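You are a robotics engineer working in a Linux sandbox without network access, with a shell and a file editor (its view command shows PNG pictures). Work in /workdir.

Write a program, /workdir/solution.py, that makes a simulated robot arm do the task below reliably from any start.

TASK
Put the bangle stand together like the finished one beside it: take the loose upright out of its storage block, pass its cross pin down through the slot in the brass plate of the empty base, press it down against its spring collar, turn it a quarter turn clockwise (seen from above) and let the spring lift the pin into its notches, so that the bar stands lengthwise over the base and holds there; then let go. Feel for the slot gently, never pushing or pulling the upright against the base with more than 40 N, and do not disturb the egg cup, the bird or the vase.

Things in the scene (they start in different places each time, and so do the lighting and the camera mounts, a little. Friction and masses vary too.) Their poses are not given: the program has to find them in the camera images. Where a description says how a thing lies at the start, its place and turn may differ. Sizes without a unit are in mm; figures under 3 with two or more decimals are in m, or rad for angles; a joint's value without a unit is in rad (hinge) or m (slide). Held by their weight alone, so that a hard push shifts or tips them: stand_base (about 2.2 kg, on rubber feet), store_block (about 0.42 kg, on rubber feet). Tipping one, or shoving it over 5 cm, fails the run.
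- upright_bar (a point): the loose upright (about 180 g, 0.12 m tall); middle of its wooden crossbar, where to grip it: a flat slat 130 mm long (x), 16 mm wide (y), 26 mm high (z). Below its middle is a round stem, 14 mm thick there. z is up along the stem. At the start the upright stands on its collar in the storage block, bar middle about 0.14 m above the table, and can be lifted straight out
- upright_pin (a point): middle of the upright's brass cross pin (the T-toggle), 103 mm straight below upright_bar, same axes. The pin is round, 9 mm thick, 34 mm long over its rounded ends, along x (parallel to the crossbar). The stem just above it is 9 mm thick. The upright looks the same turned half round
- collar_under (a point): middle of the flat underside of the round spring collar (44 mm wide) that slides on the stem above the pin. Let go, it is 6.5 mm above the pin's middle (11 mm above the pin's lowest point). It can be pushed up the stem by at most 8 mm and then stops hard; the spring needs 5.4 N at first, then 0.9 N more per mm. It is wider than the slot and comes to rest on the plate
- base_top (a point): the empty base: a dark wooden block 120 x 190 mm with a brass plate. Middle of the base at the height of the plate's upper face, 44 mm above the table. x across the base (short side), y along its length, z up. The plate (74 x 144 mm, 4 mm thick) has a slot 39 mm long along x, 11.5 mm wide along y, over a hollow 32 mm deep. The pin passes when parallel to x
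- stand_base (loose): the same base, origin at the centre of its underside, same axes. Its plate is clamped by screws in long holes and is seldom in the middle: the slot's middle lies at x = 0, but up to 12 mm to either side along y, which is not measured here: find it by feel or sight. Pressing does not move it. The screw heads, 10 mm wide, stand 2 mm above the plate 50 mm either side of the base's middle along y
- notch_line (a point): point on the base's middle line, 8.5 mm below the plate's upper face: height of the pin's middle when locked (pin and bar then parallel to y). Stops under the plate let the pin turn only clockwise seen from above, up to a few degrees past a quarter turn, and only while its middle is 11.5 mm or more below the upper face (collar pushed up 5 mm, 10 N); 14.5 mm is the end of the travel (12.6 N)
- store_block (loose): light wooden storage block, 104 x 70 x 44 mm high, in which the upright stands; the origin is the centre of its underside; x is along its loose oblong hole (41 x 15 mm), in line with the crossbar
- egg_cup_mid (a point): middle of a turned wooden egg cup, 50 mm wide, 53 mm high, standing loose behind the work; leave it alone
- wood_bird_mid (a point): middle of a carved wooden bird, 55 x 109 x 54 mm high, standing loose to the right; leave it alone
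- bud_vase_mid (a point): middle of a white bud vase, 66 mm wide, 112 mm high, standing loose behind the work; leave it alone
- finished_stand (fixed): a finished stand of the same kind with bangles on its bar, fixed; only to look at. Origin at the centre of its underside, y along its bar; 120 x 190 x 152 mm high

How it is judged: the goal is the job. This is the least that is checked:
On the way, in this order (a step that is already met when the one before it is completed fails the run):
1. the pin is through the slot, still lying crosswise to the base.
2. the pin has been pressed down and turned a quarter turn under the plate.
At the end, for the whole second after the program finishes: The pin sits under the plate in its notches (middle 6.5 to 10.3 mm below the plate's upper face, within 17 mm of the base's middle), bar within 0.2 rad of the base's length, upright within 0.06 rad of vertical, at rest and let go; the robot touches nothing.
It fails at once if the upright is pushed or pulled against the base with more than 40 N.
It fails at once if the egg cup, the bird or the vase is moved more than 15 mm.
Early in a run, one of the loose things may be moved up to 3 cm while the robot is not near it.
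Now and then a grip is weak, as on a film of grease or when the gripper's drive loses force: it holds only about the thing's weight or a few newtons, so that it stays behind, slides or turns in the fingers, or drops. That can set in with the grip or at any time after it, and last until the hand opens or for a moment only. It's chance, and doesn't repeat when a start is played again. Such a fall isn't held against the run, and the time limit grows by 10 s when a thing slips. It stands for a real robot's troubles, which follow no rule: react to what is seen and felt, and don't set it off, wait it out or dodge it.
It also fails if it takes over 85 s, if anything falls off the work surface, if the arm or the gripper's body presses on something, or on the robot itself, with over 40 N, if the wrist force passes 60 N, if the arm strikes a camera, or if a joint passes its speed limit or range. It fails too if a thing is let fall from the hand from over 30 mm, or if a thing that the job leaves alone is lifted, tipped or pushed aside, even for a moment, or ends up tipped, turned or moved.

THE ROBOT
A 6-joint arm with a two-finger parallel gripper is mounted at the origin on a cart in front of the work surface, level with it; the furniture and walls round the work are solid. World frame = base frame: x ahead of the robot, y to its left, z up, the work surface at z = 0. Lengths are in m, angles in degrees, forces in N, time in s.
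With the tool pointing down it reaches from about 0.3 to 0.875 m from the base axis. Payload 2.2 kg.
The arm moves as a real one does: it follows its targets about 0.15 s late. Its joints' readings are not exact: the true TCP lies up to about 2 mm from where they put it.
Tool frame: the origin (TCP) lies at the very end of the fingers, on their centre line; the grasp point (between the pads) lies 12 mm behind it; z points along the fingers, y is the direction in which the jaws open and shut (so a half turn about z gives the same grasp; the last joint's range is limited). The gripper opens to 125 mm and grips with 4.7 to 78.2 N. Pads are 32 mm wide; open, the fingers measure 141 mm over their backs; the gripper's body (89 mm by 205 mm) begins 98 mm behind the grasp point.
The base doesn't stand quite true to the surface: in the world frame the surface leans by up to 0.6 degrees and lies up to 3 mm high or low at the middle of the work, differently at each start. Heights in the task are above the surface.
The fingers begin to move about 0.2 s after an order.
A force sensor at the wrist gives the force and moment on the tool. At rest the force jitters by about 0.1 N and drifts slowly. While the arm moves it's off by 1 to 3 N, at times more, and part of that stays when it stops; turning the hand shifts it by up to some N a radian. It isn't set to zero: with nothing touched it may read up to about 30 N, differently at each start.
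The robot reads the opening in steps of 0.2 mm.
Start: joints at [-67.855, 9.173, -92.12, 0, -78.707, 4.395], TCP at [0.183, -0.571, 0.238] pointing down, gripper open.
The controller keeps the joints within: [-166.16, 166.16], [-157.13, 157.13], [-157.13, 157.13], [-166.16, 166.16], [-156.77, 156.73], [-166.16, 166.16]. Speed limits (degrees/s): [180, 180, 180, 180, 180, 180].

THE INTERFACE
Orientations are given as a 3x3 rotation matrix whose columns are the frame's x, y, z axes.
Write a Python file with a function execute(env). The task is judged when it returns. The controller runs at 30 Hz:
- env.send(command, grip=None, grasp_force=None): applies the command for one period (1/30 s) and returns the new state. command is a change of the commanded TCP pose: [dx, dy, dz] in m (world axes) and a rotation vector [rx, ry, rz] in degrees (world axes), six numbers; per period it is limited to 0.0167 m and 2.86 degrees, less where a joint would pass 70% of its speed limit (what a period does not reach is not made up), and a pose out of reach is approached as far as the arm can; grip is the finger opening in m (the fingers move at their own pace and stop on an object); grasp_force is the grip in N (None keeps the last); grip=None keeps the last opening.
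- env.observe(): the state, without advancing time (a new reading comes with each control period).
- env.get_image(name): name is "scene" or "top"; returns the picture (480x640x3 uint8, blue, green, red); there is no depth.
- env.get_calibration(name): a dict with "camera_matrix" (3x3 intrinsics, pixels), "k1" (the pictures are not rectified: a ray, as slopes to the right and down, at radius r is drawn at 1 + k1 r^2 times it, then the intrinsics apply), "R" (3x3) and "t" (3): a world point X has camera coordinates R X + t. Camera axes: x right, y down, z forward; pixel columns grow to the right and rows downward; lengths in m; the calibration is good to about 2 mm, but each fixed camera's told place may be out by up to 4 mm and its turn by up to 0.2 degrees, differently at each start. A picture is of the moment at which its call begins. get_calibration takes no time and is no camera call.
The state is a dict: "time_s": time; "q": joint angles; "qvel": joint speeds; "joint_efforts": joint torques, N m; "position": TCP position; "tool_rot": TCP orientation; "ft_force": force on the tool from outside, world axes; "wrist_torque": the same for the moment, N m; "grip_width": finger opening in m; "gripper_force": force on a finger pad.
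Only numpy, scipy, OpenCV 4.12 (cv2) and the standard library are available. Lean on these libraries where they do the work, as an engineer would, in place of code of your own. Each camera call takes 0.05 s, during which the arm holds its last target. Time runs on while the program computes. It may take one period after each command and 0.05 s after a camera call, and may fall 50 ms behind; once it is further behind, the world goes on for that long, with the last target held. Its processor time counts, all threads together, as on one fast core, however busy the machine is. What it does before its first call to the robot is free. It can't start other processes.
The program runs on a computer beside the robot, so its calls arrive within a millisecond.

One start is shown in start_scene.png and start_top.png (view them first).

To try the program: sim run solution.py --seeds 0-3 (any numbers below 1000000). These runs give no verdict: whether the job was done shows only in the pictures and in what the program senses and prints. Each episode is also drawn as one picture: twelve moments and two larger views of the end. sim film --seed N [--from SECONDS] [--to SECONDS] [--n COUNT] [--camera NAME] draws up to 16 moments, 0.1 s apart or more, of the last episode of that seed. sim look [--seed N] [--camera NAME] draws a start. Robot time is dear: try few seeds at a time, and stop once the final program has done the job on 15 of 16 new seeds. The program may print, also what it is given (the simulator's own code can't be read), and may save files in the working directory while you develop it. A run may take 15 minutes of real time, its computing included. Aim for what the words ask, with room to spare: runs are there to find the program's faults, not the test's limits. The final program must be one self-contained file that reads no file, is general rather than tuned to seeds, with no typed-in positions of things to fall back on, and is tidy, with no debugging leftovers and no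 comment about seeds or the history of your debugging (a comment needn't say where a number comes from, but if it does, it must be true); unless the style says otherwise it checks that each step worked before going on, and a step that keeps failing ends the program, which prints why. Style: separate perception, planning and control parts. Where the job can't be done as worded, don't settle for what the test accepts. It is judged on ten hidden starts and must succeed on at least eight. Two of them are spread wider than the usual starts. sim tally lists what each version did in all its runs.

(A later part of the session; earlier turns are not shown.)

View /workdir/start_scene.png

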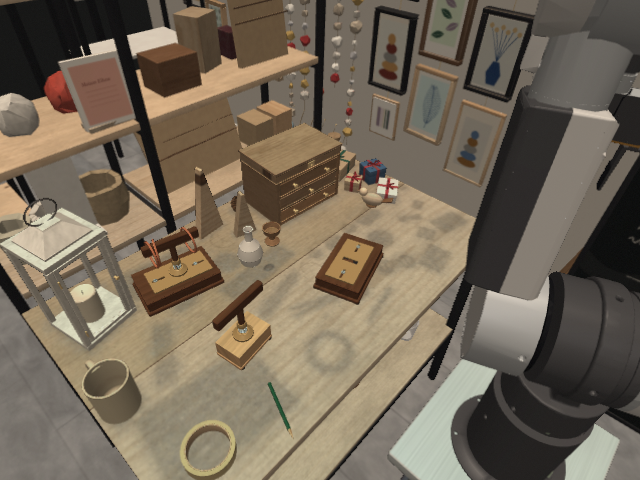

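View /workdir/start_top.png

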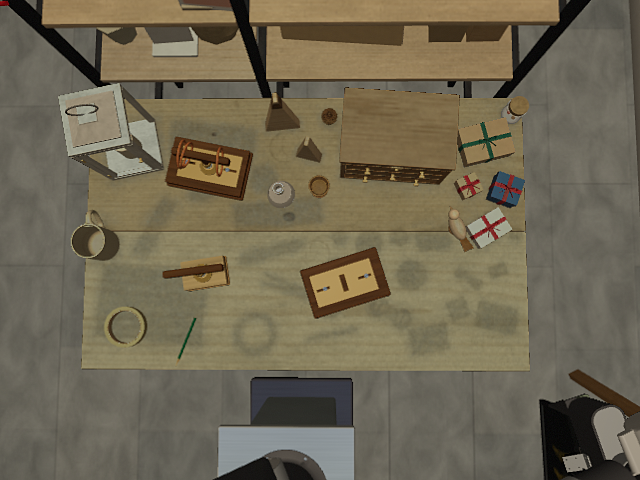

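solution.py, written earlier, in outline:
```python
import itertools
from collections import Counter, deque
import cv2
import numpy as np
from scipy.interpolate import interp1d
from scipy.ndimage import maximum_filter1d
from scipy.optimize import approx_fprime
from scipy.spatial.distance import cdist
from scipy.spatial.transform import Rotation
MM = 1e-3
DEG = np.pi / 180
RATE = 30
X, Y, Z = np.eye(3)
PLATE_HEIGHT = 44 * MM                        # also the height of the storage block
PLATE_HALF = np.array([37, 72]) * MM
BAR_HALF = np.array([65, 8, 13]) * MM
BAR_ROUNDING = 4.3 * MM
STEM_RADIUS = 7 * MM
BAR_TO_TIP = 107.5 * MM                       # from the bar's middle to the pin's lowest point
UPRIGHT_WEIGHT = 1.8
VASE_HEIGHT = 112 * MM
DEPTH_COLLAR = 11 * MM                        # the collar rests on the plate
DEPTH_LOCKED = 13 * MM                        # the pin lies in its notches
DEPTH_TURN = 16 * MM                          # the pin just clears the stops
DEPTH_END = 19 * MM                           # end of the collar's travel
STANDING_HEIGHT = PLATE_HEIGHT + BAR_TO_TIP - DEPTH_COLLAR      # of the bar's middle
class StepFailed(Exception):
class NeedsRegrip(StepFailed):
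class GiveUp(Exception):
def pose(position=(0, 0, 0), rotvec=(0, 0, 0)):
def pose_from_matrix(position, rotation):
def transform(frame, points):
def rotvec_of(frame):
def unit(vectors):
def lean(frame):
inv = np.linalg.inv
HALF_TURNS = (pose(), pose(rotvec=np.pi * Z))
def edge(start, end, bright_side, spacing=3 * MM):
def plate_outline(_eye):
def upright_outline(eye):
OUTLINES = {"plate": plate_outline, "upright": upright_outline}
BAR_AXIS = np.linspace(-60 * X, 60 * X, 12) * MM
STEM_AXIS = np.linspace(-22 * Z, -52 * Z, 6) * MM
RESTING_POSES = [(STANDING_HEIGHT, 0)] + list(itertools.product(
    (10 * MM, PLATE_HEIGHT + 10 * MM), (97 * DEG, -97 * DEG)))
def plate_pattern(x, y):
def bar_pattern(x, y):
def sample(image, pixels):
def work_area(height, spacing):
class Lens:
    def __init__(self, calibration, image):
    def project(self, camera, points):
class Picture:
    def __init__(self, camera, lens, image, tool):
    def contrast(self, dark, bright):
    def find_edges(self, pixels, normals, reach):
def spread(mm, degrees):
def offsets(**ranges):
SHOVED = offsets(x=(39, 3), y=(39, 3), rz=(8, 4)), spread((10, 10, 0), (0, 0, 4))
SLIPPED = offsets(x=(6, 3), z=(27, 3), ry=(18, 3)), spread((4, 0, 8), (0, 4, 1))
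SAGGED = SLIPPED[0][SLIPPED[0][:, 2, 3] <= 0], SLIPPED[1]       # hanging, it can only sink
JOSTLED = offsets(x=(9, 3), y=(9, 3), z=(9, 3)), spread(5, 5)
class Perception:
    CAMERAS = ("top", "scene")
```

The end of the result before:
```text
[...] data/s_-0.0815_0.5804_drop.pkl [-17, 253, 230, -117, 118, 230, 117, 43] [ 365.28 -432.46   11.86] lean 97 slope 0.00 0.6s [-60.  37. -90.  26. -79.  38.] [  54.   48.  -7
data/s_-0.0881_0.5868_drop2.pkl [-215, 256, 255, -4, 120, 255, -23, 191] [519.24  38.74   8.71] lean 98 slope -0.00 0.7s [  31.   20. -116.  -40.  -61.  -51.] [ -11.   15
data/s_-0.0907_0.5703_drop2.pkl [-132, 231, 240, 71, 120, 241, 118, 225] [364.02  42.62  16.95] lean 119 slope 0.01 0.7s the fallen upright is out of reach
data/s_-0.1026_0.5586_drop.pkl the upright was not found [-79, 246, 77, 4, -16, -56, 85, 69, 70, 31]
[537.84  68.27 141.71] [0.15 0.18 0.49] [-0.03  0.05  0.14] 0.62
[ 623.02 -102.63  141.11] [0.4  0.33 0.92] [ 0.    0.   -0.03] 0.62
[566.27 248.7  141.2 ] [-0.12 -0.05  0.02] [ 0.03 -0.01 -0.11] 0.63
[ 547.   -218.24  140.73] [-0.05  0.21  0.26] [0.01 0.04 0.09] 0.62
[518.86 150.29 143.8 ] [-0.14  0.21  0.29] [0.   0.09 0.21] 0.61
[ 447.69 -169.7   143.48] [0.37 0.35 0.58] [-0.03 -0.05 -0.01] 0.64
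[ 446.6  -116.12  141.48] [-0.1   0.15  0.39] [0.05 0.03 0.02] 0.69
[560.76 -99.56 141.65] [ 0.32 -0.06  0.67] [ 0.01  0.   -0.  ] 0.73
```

```bash
cd /workdir; cat > mc.py <<'E'
from solution import *
rng=np.random.default_rng(1); start=forward(np.radians([[-67.855,9.173,-92.12,0,-78.707,4.395]]))[0]; bad=0; T=[]; mx=np.zeros(2)
for i in range(400):
    U=pose((rng.uniform(.33,.7),rng.uniform(-.38,.38),.1405),rng.uniform(0,np.pi)*Z); P=pose((rng.uniform(.33,.68),rng.uniform(-.38,.38),.044),rng.uniform(0,np.pi)*Z)
    try:
        g,s=choose_bar_grip(U,P,start,False); a=at_height(U@g,.21); o=lambda t:tool_over_slot(P@s,inv(g),.024*Z,t)
        ps=[plan_path(start,a,.3,False),plan_path(a,U@g,.06),plan_path(raised(U@g,.035),o(QUARTER_TURN),.2),plan_path(raised(U@g,.035),o(50*DEG),.2),plan_path(o(QUARTER_TURN+.06),o(0),.1),plan_path(at_height(o(0),.21),start,.3,False)]
        T.append(sum(map(len,ps[:3]))/30)
        for p in ps:
            d=inv(p[:-1])@p[1:]; mx=np.maximum(mx,[np.linalg.norm(d[:,:3,3],axis=1).max(),np.degrees(Rotation.from_matrix(d[:,:3,:3]).magnitude().max())])
    except GiveUp as e: bad+=1; print(e,U[:2,3],P[:2,3])
print(bad,max(T),mx)
E
python3 mc.py; sim run solution.py --seeds 100-105
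```

```text
0 8.9 [0.0156815  2.61757752]
seed 100: ran (30.6 s, 0.63 s of it while the program computed)
  peaks (forces smoothed over 0.04 s; joint_speed as a share of its limit): {'wrist_N': 18.85, 'joint_speed': 0.42}
  printed:
     10.9 s  the base has moved
     21.4 s  the pin is through the slot
     27.6 s  the pin has risen into its notches
     29.2 s  the stand is put together
seed 101: ran (29.52 s, 0.56 s of it while the program computed)
  peaks (forces smoothed over 0.04 s; joint_speed as a share of its limit): {'wrist_N': 19.27, 'joint_speed': 0.42}
  printed:
     10.3 s  the base has moved
     20.3 s  the pin is through the slot
     26.6 s  the pin has risen into its notches
     28.1 s  the stand is put together
seed 102: ran (28.43 s, 0.57 s of it while the program computed)
  peaks (forces smoothed over 0.04 s; joint_speed as a share of its limit): {'wrist_N': 19.28, 'joint_speed': 0.41}
  printed:
      9.1 s  the base has moved
     19.2 s  the pin is through the slot
     25.5 s  the pin has risen into its notches
     27.0 s  the stand is put together
seed 103: ran (29.57 s, 0.47 s of it while the program computed)
  peaks (forces smoothed over 0.04 s; joint_speed as a share of its limit): {'wrist_N': 17.98, 'joint_speed': 0.43}
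  printed:
     10.4 s  the base has moved
     20.4 s  the pin is through the slot
     26.6 s  the pin has risen into its notches
     28.2 s  the stand is put together
seed 104: ran (28.65 s, 0.72 s of it while the program computed)
  peaks (forces smoothed over 0.04 s; joint_speed as a share of its limit): {'wrist_N': 18.78, 'joint_speed': 0.44}
  printed:
      9.4 s  the base has moved
     19.5 s  the pin is through the slot
     25.7 s  the pin has risen into its notches
     27.2 s  the stand is put together
seed 105: ran (39.65 s, 0.72 s of it while the program computed)
  peaks (forces smoothed over 0.04 s; joint_speed as a share of its limit): {'wrist_N': 18.98, 'joint_speed': 0.41}
  printed:
      9.6 s  the base has moved
     19.6 s  the pin is through the slot
     20.9 s  the upright slipped while it was pressed
     22.4 s  the upright has shifted in the fingers
     26.2 s  the upright slipped while it was pressed
     27.9 s  the upright has shifted in the fingers
     36.7 s  the pin has risen into its notches
     38.2 s  the stand is put together
seed 100 drawn, picture: /workdir/pics/film_43_100.png
seed 101 drawn, picture: /workdir/pics/film_43_101.png
seed 102 drawn, picture: /workdir/pics/film_43_102.png
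seed 103 drawn, picture: /workdir/pics/film_43_103.png
seed 104 drawn, picture: /workdir/pics/film_43_104.png
seed 105 drawn, picture: /workdir/pics/film_43_105.png
6 run
```

```bash
cd /workdir; sim run solution.py --seeds 106-110 | grep -v drawn; sim run solution.py --seeds 111-115 | grep -v drawn; ls pics | grep _1[01][0-9].png
```

```text
seed 106: ran (29.52 s, 0.45 s of it while the program computed)
  peaks (forces smoothed over 0.04 s; joint_speed as a share of its limit): {'wrist_N': 19.27, 'joint_speed': 0.43}
  printed:
     10.4 s  the base has moved
     20.3 s  the pin is through the slot
     26.6 s  the pin has risen into its notches
     28.1 s  the stand is put together
seed 107: ran (28.3 s, 0.63 s of it while the program computed)
  peaks (forces smoothed over 0.04 s; joint_speed as a share of its limit): {'wrist_N': 17.71, 'joint_speed': 0.42}
  printed:
      9.0 s  the base has moved
     19.0 s  the pin is through the slot
     25.3 s  the pin has risen into its notches
     26.9 s  the stand is put together
seed 108: ran (38.47 s, 1.17 s of it while the program computed)
  peaks (forces smoothed over 0.04 s; joint_speed as a share of its limit): {'wrist_N': 19.19, 'joint_speed': 0.42}
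  printed:
      7.7 s  the upright slid out of the fingers
     29.3 s  the pin is through the slot
     35.5 s  the pin has risen into its notches
     37.1 s  the stand is put together
seed 109: ran (29.47 s, 0.44 s of it while the program computed)
  peaks (forces smoothed over 0.04 s; joint_speed as a share of its limit): {'wrist_N': 19.03, 'joint_speed': 0.43}
  printed:
     10.2 s  the base has moved
     20.1 s  the pin is through the slot
     26.5 s  the pin has risen into its notches
     28.1 s  the stand is put together
seed 110: ran (29.62 s, 0.53 s of it while the program computed)
  peaks (forces smoothed over 0.04 s; joint_speed as a share of its limit): {'wrist_N': 17.68, 'joint_speed': 0.43}
  printed:
     10.2 s  the base has moved
     20.3 s  the pin is through the slot
     26.7 s  the pin has risen into its notches
     28.2 s  the stand is put together
5 run
seed 111: ran (30.66 s, 0.42 s of it while the program computed)
  peaks (forces smoothed over 0.04 s; joint_speed as a share of its limit): {'wrist_N': 18.54, 'joint_speed': 0.43}
  printed:
     11.2 s  the base has moved
     21.3 s  the pin is through the slot
     27.7 s  the pin has risen into its notches
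     29.3 s  the stand is put together
seed 112: ran (29.32 s, 0.48 s of it while the program computed)
  peaks (forces smoothed over 0.04 s; joint_speed as a share of its limit): {'wrist_N': 19.67, 'joint_speed': 0.41}
  printed:
      9.9 s  the base has moved
     19.9 s  the pin is through the slot
     26.4 s  the pin has risen into its notches
     27.9 s  the stand is put together
seed 113: ran (40.06 s, 0.56 s of it while the program computed)
  peaks (forces smoothed over 0.04 s; joint_speed as a share of its limit): {'wrist_N': 18.97, 'joint_speed': 0.43}
  printed:
      9.3 s  the base has moved
     19.1 s  the pin is through the slot
     20.4 s  the upright slipped while it was pressed
     21.9 s  the upright has shifted in the fingers
     25.8 s  the upright slipped while it was pressed
     37.1 s  the pin has risen into its notches
     38.7 s  the stand is put together
seed 114: ran (29.73 s, 0.53 s of it while the program computed)
  peaks (forces smoothed over 0.04 s; joint_speed as a share of its limit): {'wrist_N': 18.75, 'joint_speed': 0.43}
  printed:
     10.3 s  the base has moved
     20.3 s  the pin is through the slot
     26.8 s  the pin has risen into its notches
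     28.3 s  the stand is put together
seed 115: ran (29.67 s, 0.4 s of it while the program computed)
  peaks (forces smoothed over 0.04 s; joint_speed as a share of its limit): {'wrist_N': 19.37, 'joint_speed': 0.54}
  printed:
     10.2 s  the base has moved
     20.4 s  the pin is through the slot
     26.7 s  the pin has risen into its notches
     28.3 s  the stand is put together
5 run
film_43_100.png
film_43_101.png
film_43_102.png
film_43_103.png
film_43_104.png
film_43_105.png
film_48_106.png
film_48_107.png
film_48_108.png
film_48_109.png
film_48_110.png
film_53_111.png
film_53_112.png
film_53_113.png
film_53_114.png
film_53_115.png
```

```bash
cd /workdir; python3 - <<'E'
import cv2,glob,numpy as np
T=[];U=[]
for s in range(100,116):
    im=cv2.imread(glob.glob('pics/film_*_%d.png'%s)[0])
    t=cv2.resize(im[770:1060,700:1110],None,fx=1.2,fy=1.2,interpolation=cv2.INTER_CUBIC); cv2.putText(t,str(s),(5,24),0,.8,(0,255,255),2); T.append(t)
    a=cv2.resize(im[0:225,0:300],(600,450),interpolation=cv2.INTER_CUBIC)[120:260,190:440]; b=cv2.resize(im[450:675,900:1200],(600,450),interpolation=cv2.INTER_CUBIC)[120:260,190:440]
    u=np.hstack([a,b]); cv2.putText(u,str(s),(5,20),0,.6,(0,255,255),2); U.append(u)
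cv2.imwrite('pics/ends.png',np.vstack([np.hstack(T[i:i+4]) for i in range(0,16,4)]))
cv2.imwrite('pics/props.png',np.vstack([np.hstack(U[i:i+4]) for i in range(0,16,4)]))
E
sim film --seed 108 --from 6.5 --to 10 --n 8; sim tally; python3 -m pyflakes solution.py 2>&1 | head -3; grep -n -i "seed\|debug\|open(" solution.py; wc -l solution.py
```

View /workdir/pics/ends.png

View /workdir/pics/props.png

View /workdir/pics/film_48_108.png

```text
picture: /workdir/pics/part_0_108.png
version 1, grab.py: 8 runs, on seeds 0-7; peak wrist force 1 N, highest fall 0 mm, largest shift of a thing to be left alone 0 mm
version 2, t1.py: 1 runs, on seeds 0; peak wrist force 6 N, highest fall 0 mm, largest shift of a thing to be left alone 1 mm
version 3, dev.py: 3 runs, on seeds 0-2; peak wrist force 19 N, highest fall 0 mm, largest shift of a thing to be left alone 0 mm
version 4, dev.py: 4 runs, on seeds 3-6; peak wrist force 20 N, highest fall 0 mm, largest shift of a thing to be left alone 1 mm
version 5, dev.py: 3 runs, on seeds 7-9; peak wrist force 32 N, highest fall 653 mm, largest shift of a thing to be left alone 0 mm
version 6, dev.py: 6 runs, on seeds 10-15; peak wrist force 4 N, highest fall 45 mm, largest shift of a thing to be left alone 5 mm
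version 7, dev.py: 4 runs, on seeds 0-3; peak wrist force 20 N, highest fall 2 mm, largest shift of a thing to be left alone 0 mm
version 8, dev.py: 4 runs, on seeds 0-3; peak wrist force 20 N, highest fall 3 mm, largest shift of a thing to be left alone 0 mm
version 9, dev.py: 4 runs, on seeds 14-17; peak wrist force 20 N, highest fall 47 mm, largest shift of a thing to be left alone 28 mm
version 10, solution.py as it stands: 16 runs, on seeds 100-115; peak wrist force 20 N, highest fall 1 mm, largest shift of a thing to be left alone 3 mm
880:    def open(self, width):
921:        self.arm.open(width)
1153 solution.py
```

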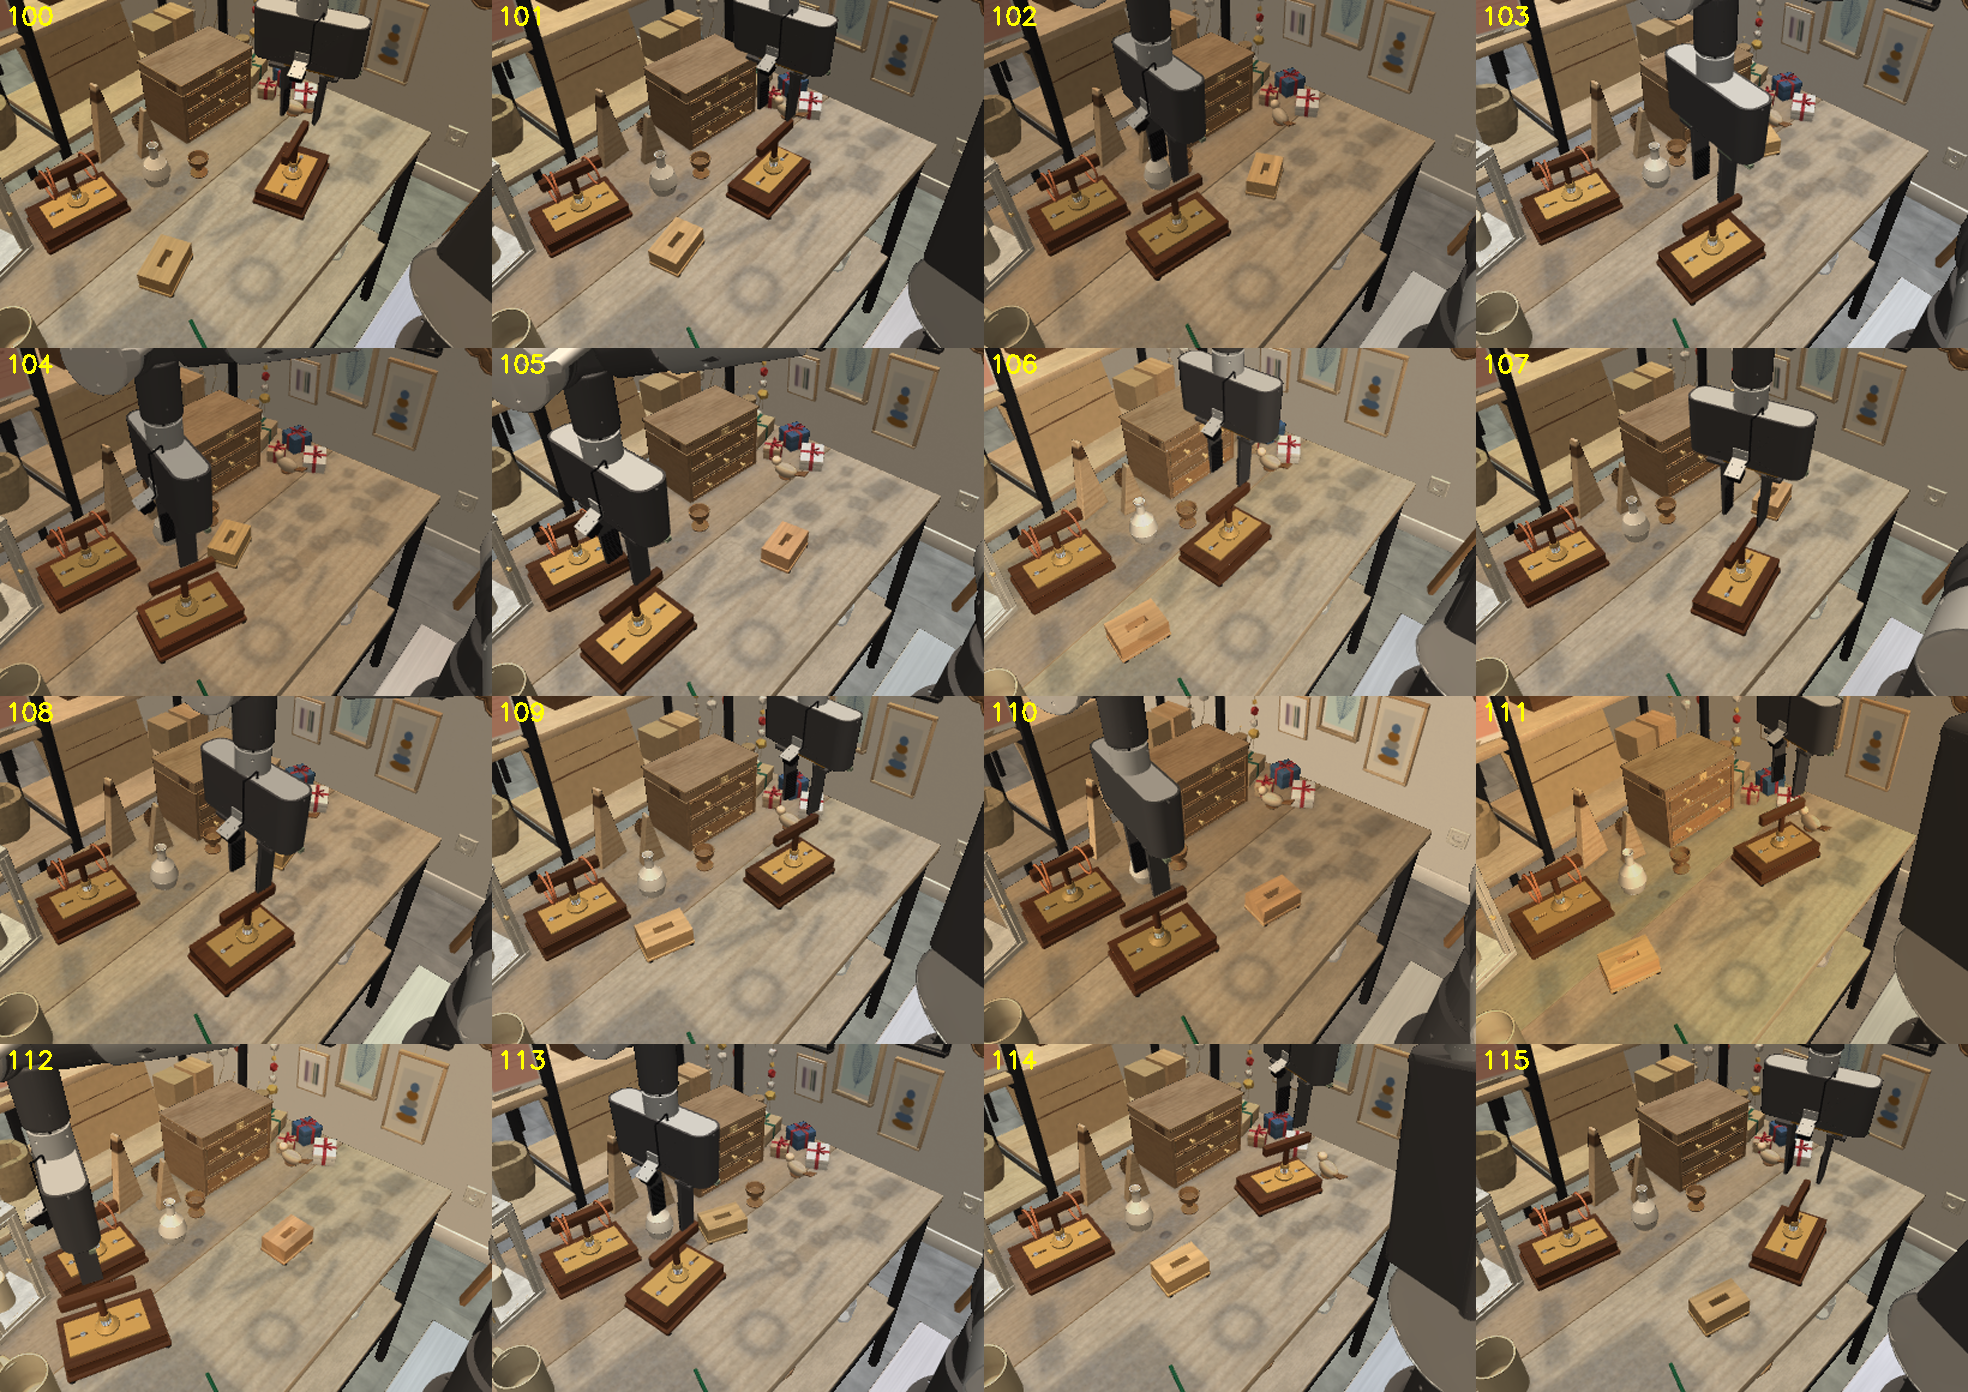

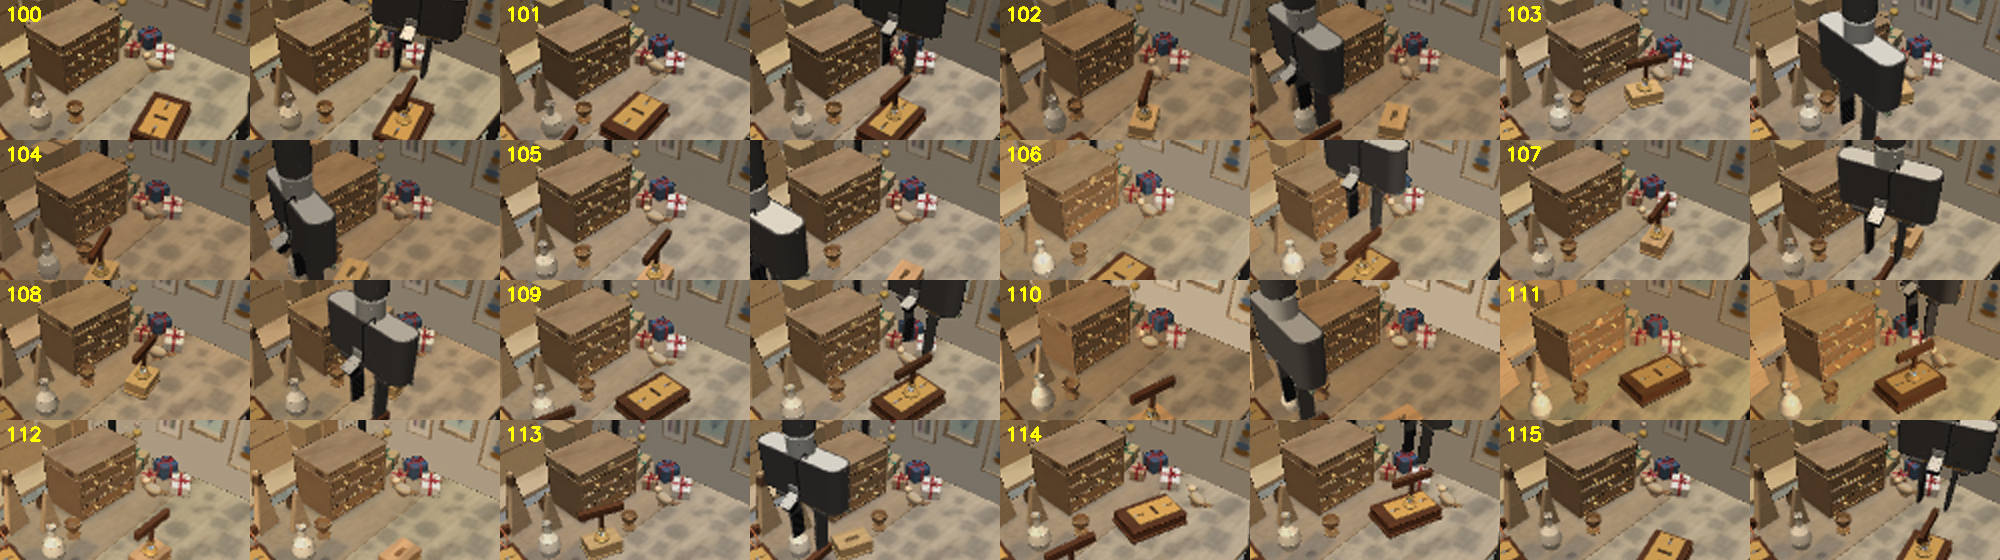

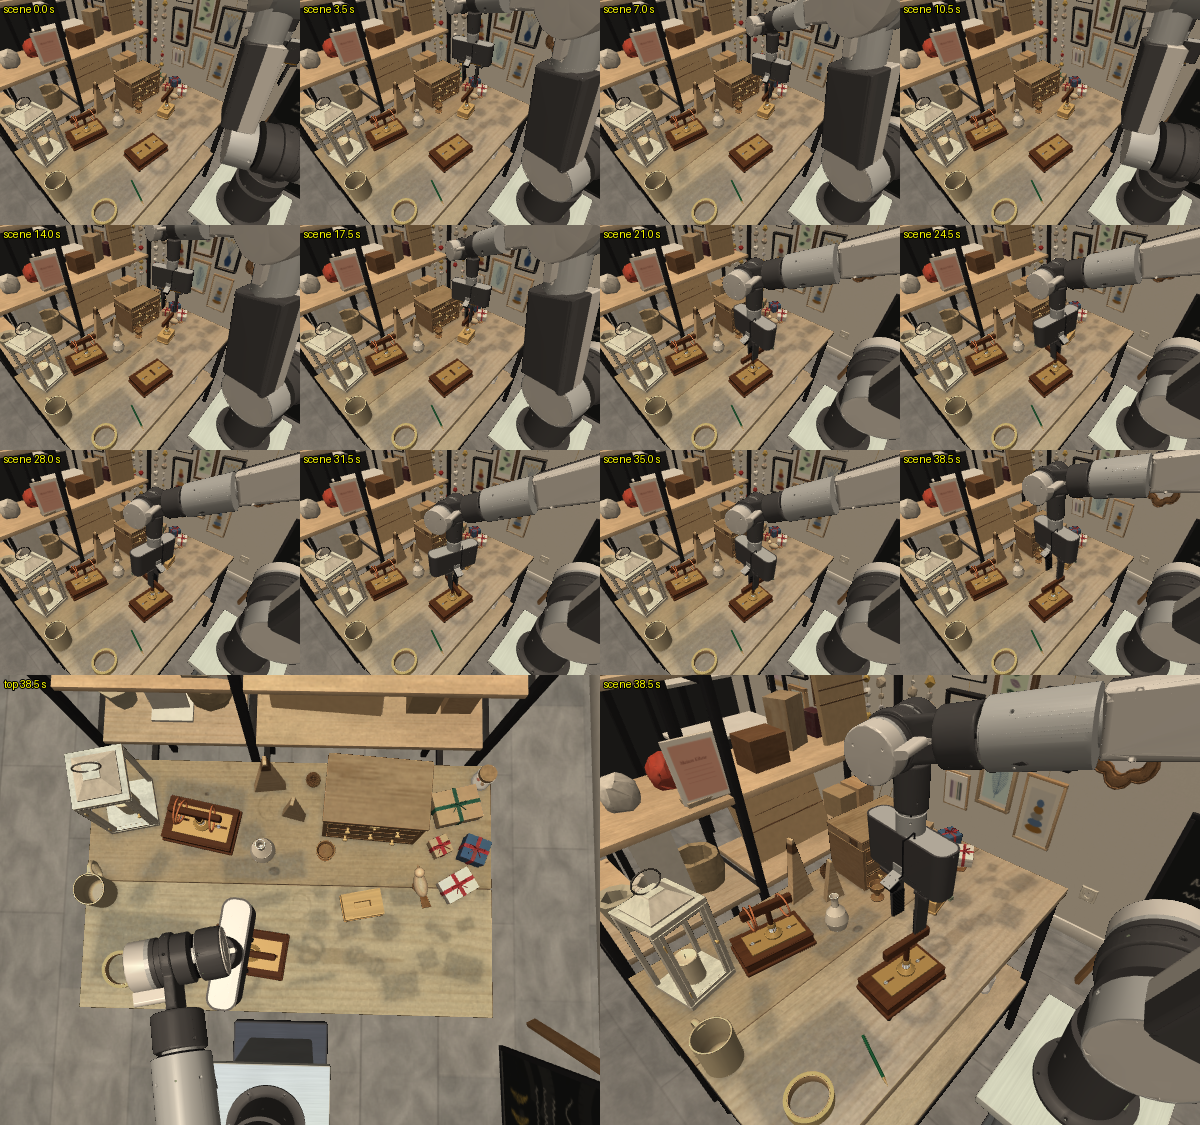

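```bash
cd /workdir; python3 - <<'E'
import pickle,glob,cv2,numpy as np
rows=[]
for f in ['-0.0673_0.5878','-0.0741_0.5720','-0.0806_0.5623','-0.0711_0.5569']:
    log,pics,cal,SN=pickle.load(open('data/s_%s_drop3.pkl'%f,'rb'))
    i=[s[0] for s in SN if s[1]=='plate' and not s[5]][0]
    a,b,c=pics[2][2],pics[i][2],pics[-2][2]
    rows.append(np.hstack([x[140:370,130:520] for x in (a,b,cv2.convertScaleAbs(cv2.absdiff(a,b),alpha=4),cv2.convertScaleAbs(cv2.absdiff(b,c),alpha=4))]))
cv2.imwrite('pics/a.png',np.vstack(rows))
E
sim film --seed 100 --from 0 --to 30 --n 2 --camera top; python3 -c "
import cv2;print(cv2.imread('/workdir/pics/part_0_100.png').shape)"; ls -t pics | head -3
```

View /workdir/pics/a.png

```text
picture: /workdir/pics/part_1_100.png
part_1_100.png
a.png
part_0_108.png
[ WARN:0@0.013] global loadsave.cpp:275 findDecoder imread_('/workdir/pics/part_0_100.png'): can't open/read file: check file path/integrity
Traceback (most recent call last):
  File "<string>", line 2, in <module>
    import cv2;print(cv2.imread('/workdir/pics/part_0_100.png').shape)
                     ^^^^^^^^^^^^^^^^^^^^^^^^^^^^^^^^^^^^^^^^^^^^^^^^
AttributeError: 'NoneType' object has no attribute 'shape'
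```

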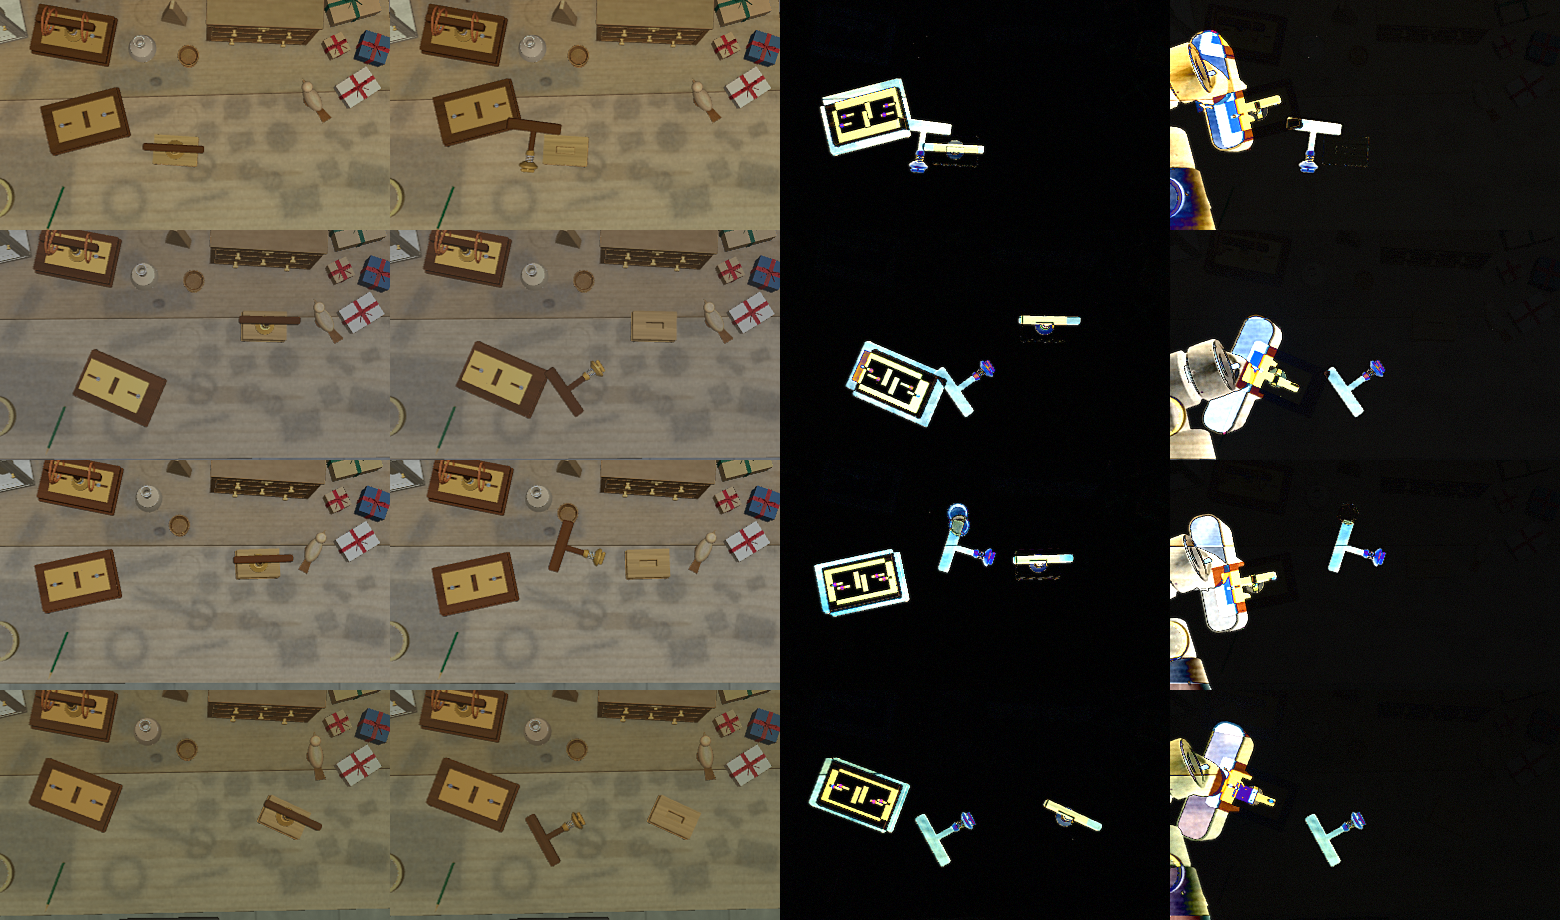

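```bash
cd /workdir; for s in $(seq 100 115); do for c in top scene; do sim film --seed $s --from 0 --to 27 --n 2 --camera $c | sed "s/picture: /$s $c /"; done; done > films.txt; python3 - <<'E'
import cv2,numpy as np
T={'top':[],'scene':[]}
for l in open('films.txt'):
    s,c,f=l.split(); im=cv2.imread(f); h,w=im.shape[:2]
    if s=='100': print(im.shape)
    tw=h*4//3; a,b=im[:,:tw],im[:,tw:2*tw]
    d=cv2.addWeighted(cv2.convertScaleAbs(cv2.absdiff(a,b),alpha=5),1,cv2.cvtColor(cv2.cvtColor(a,cv2.COLOR_BGR2GRAY),cv2.COLOR_GRAY2BGR),.25,0)
    d=cv2.resize(d,(640,480)); d=d[140:370,150:540] if c=='top' else d[140:400,130:470]
    d=cv2.resize(d,None,fx=1.25,fy=1.25); cv2.putText(d,s,(5,20),0,.6,(0,255,255),2); T[c].append(d)
for c in T: cv2.imwrite('pics/diff_%s.png'%c,np.vstack([np.hstack(T[c][i:i+4]) for i in range(0,16,4)]))
E
```

View /workdir/pics/diff_top.png

View /workdir/pics/diff_scene.png

```text
(450, 1200, 3)
(450, 1200, 3)
```

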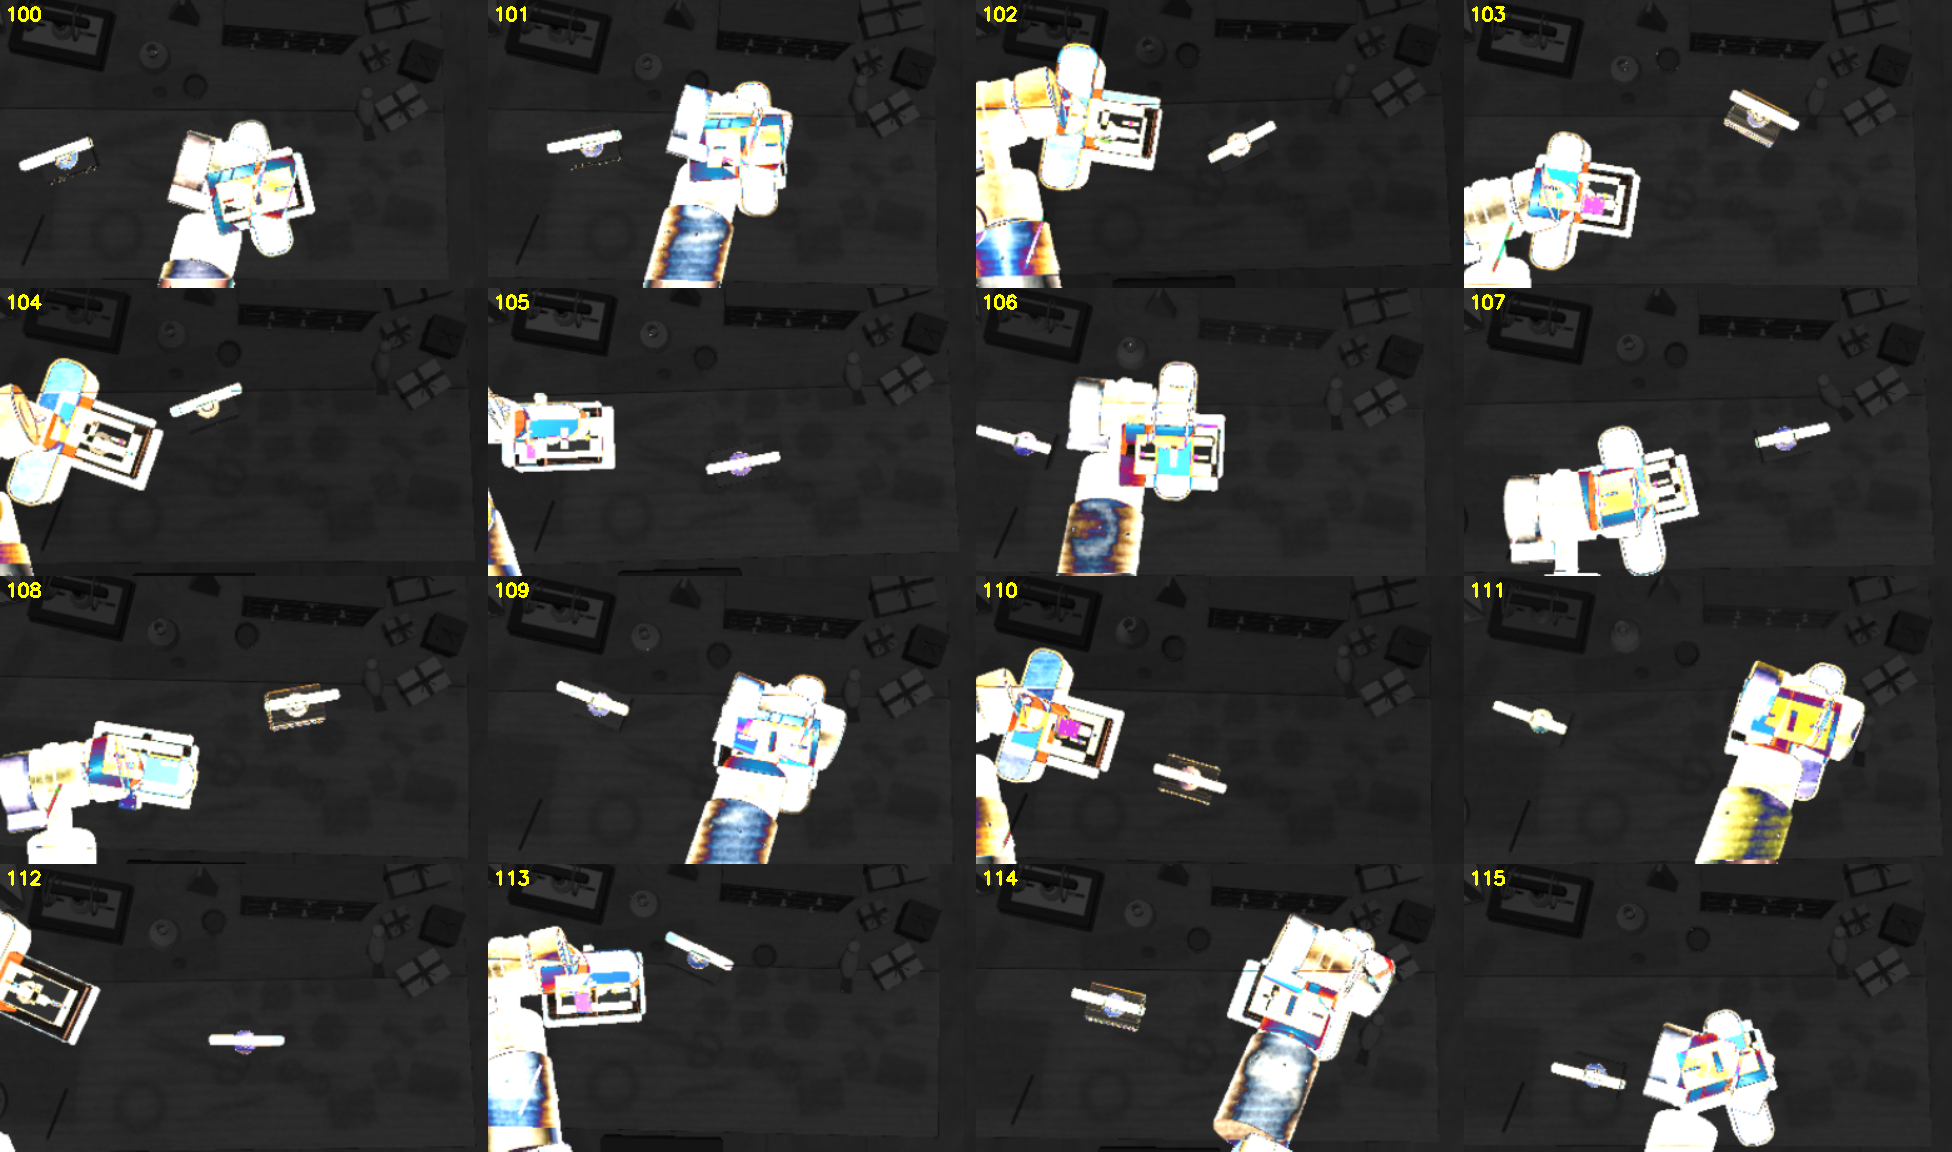

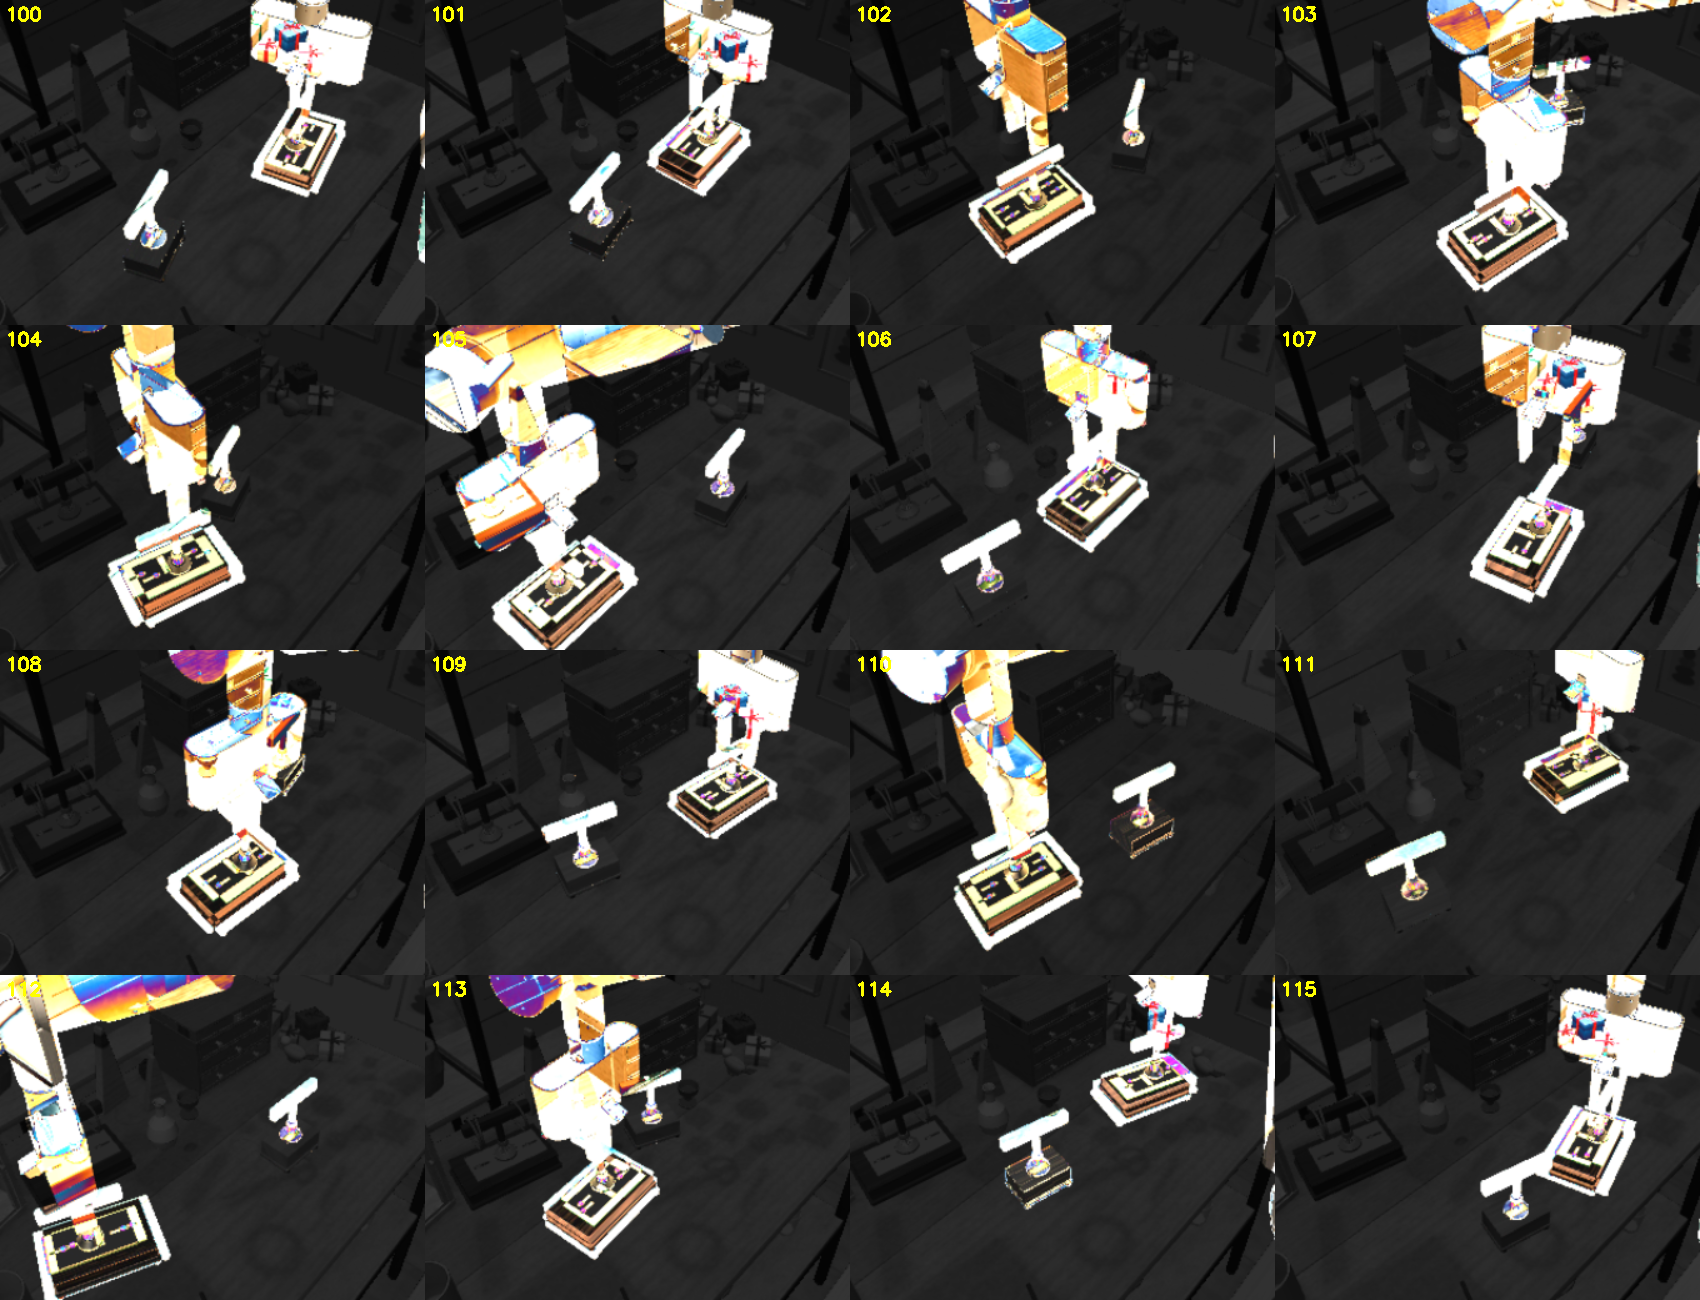

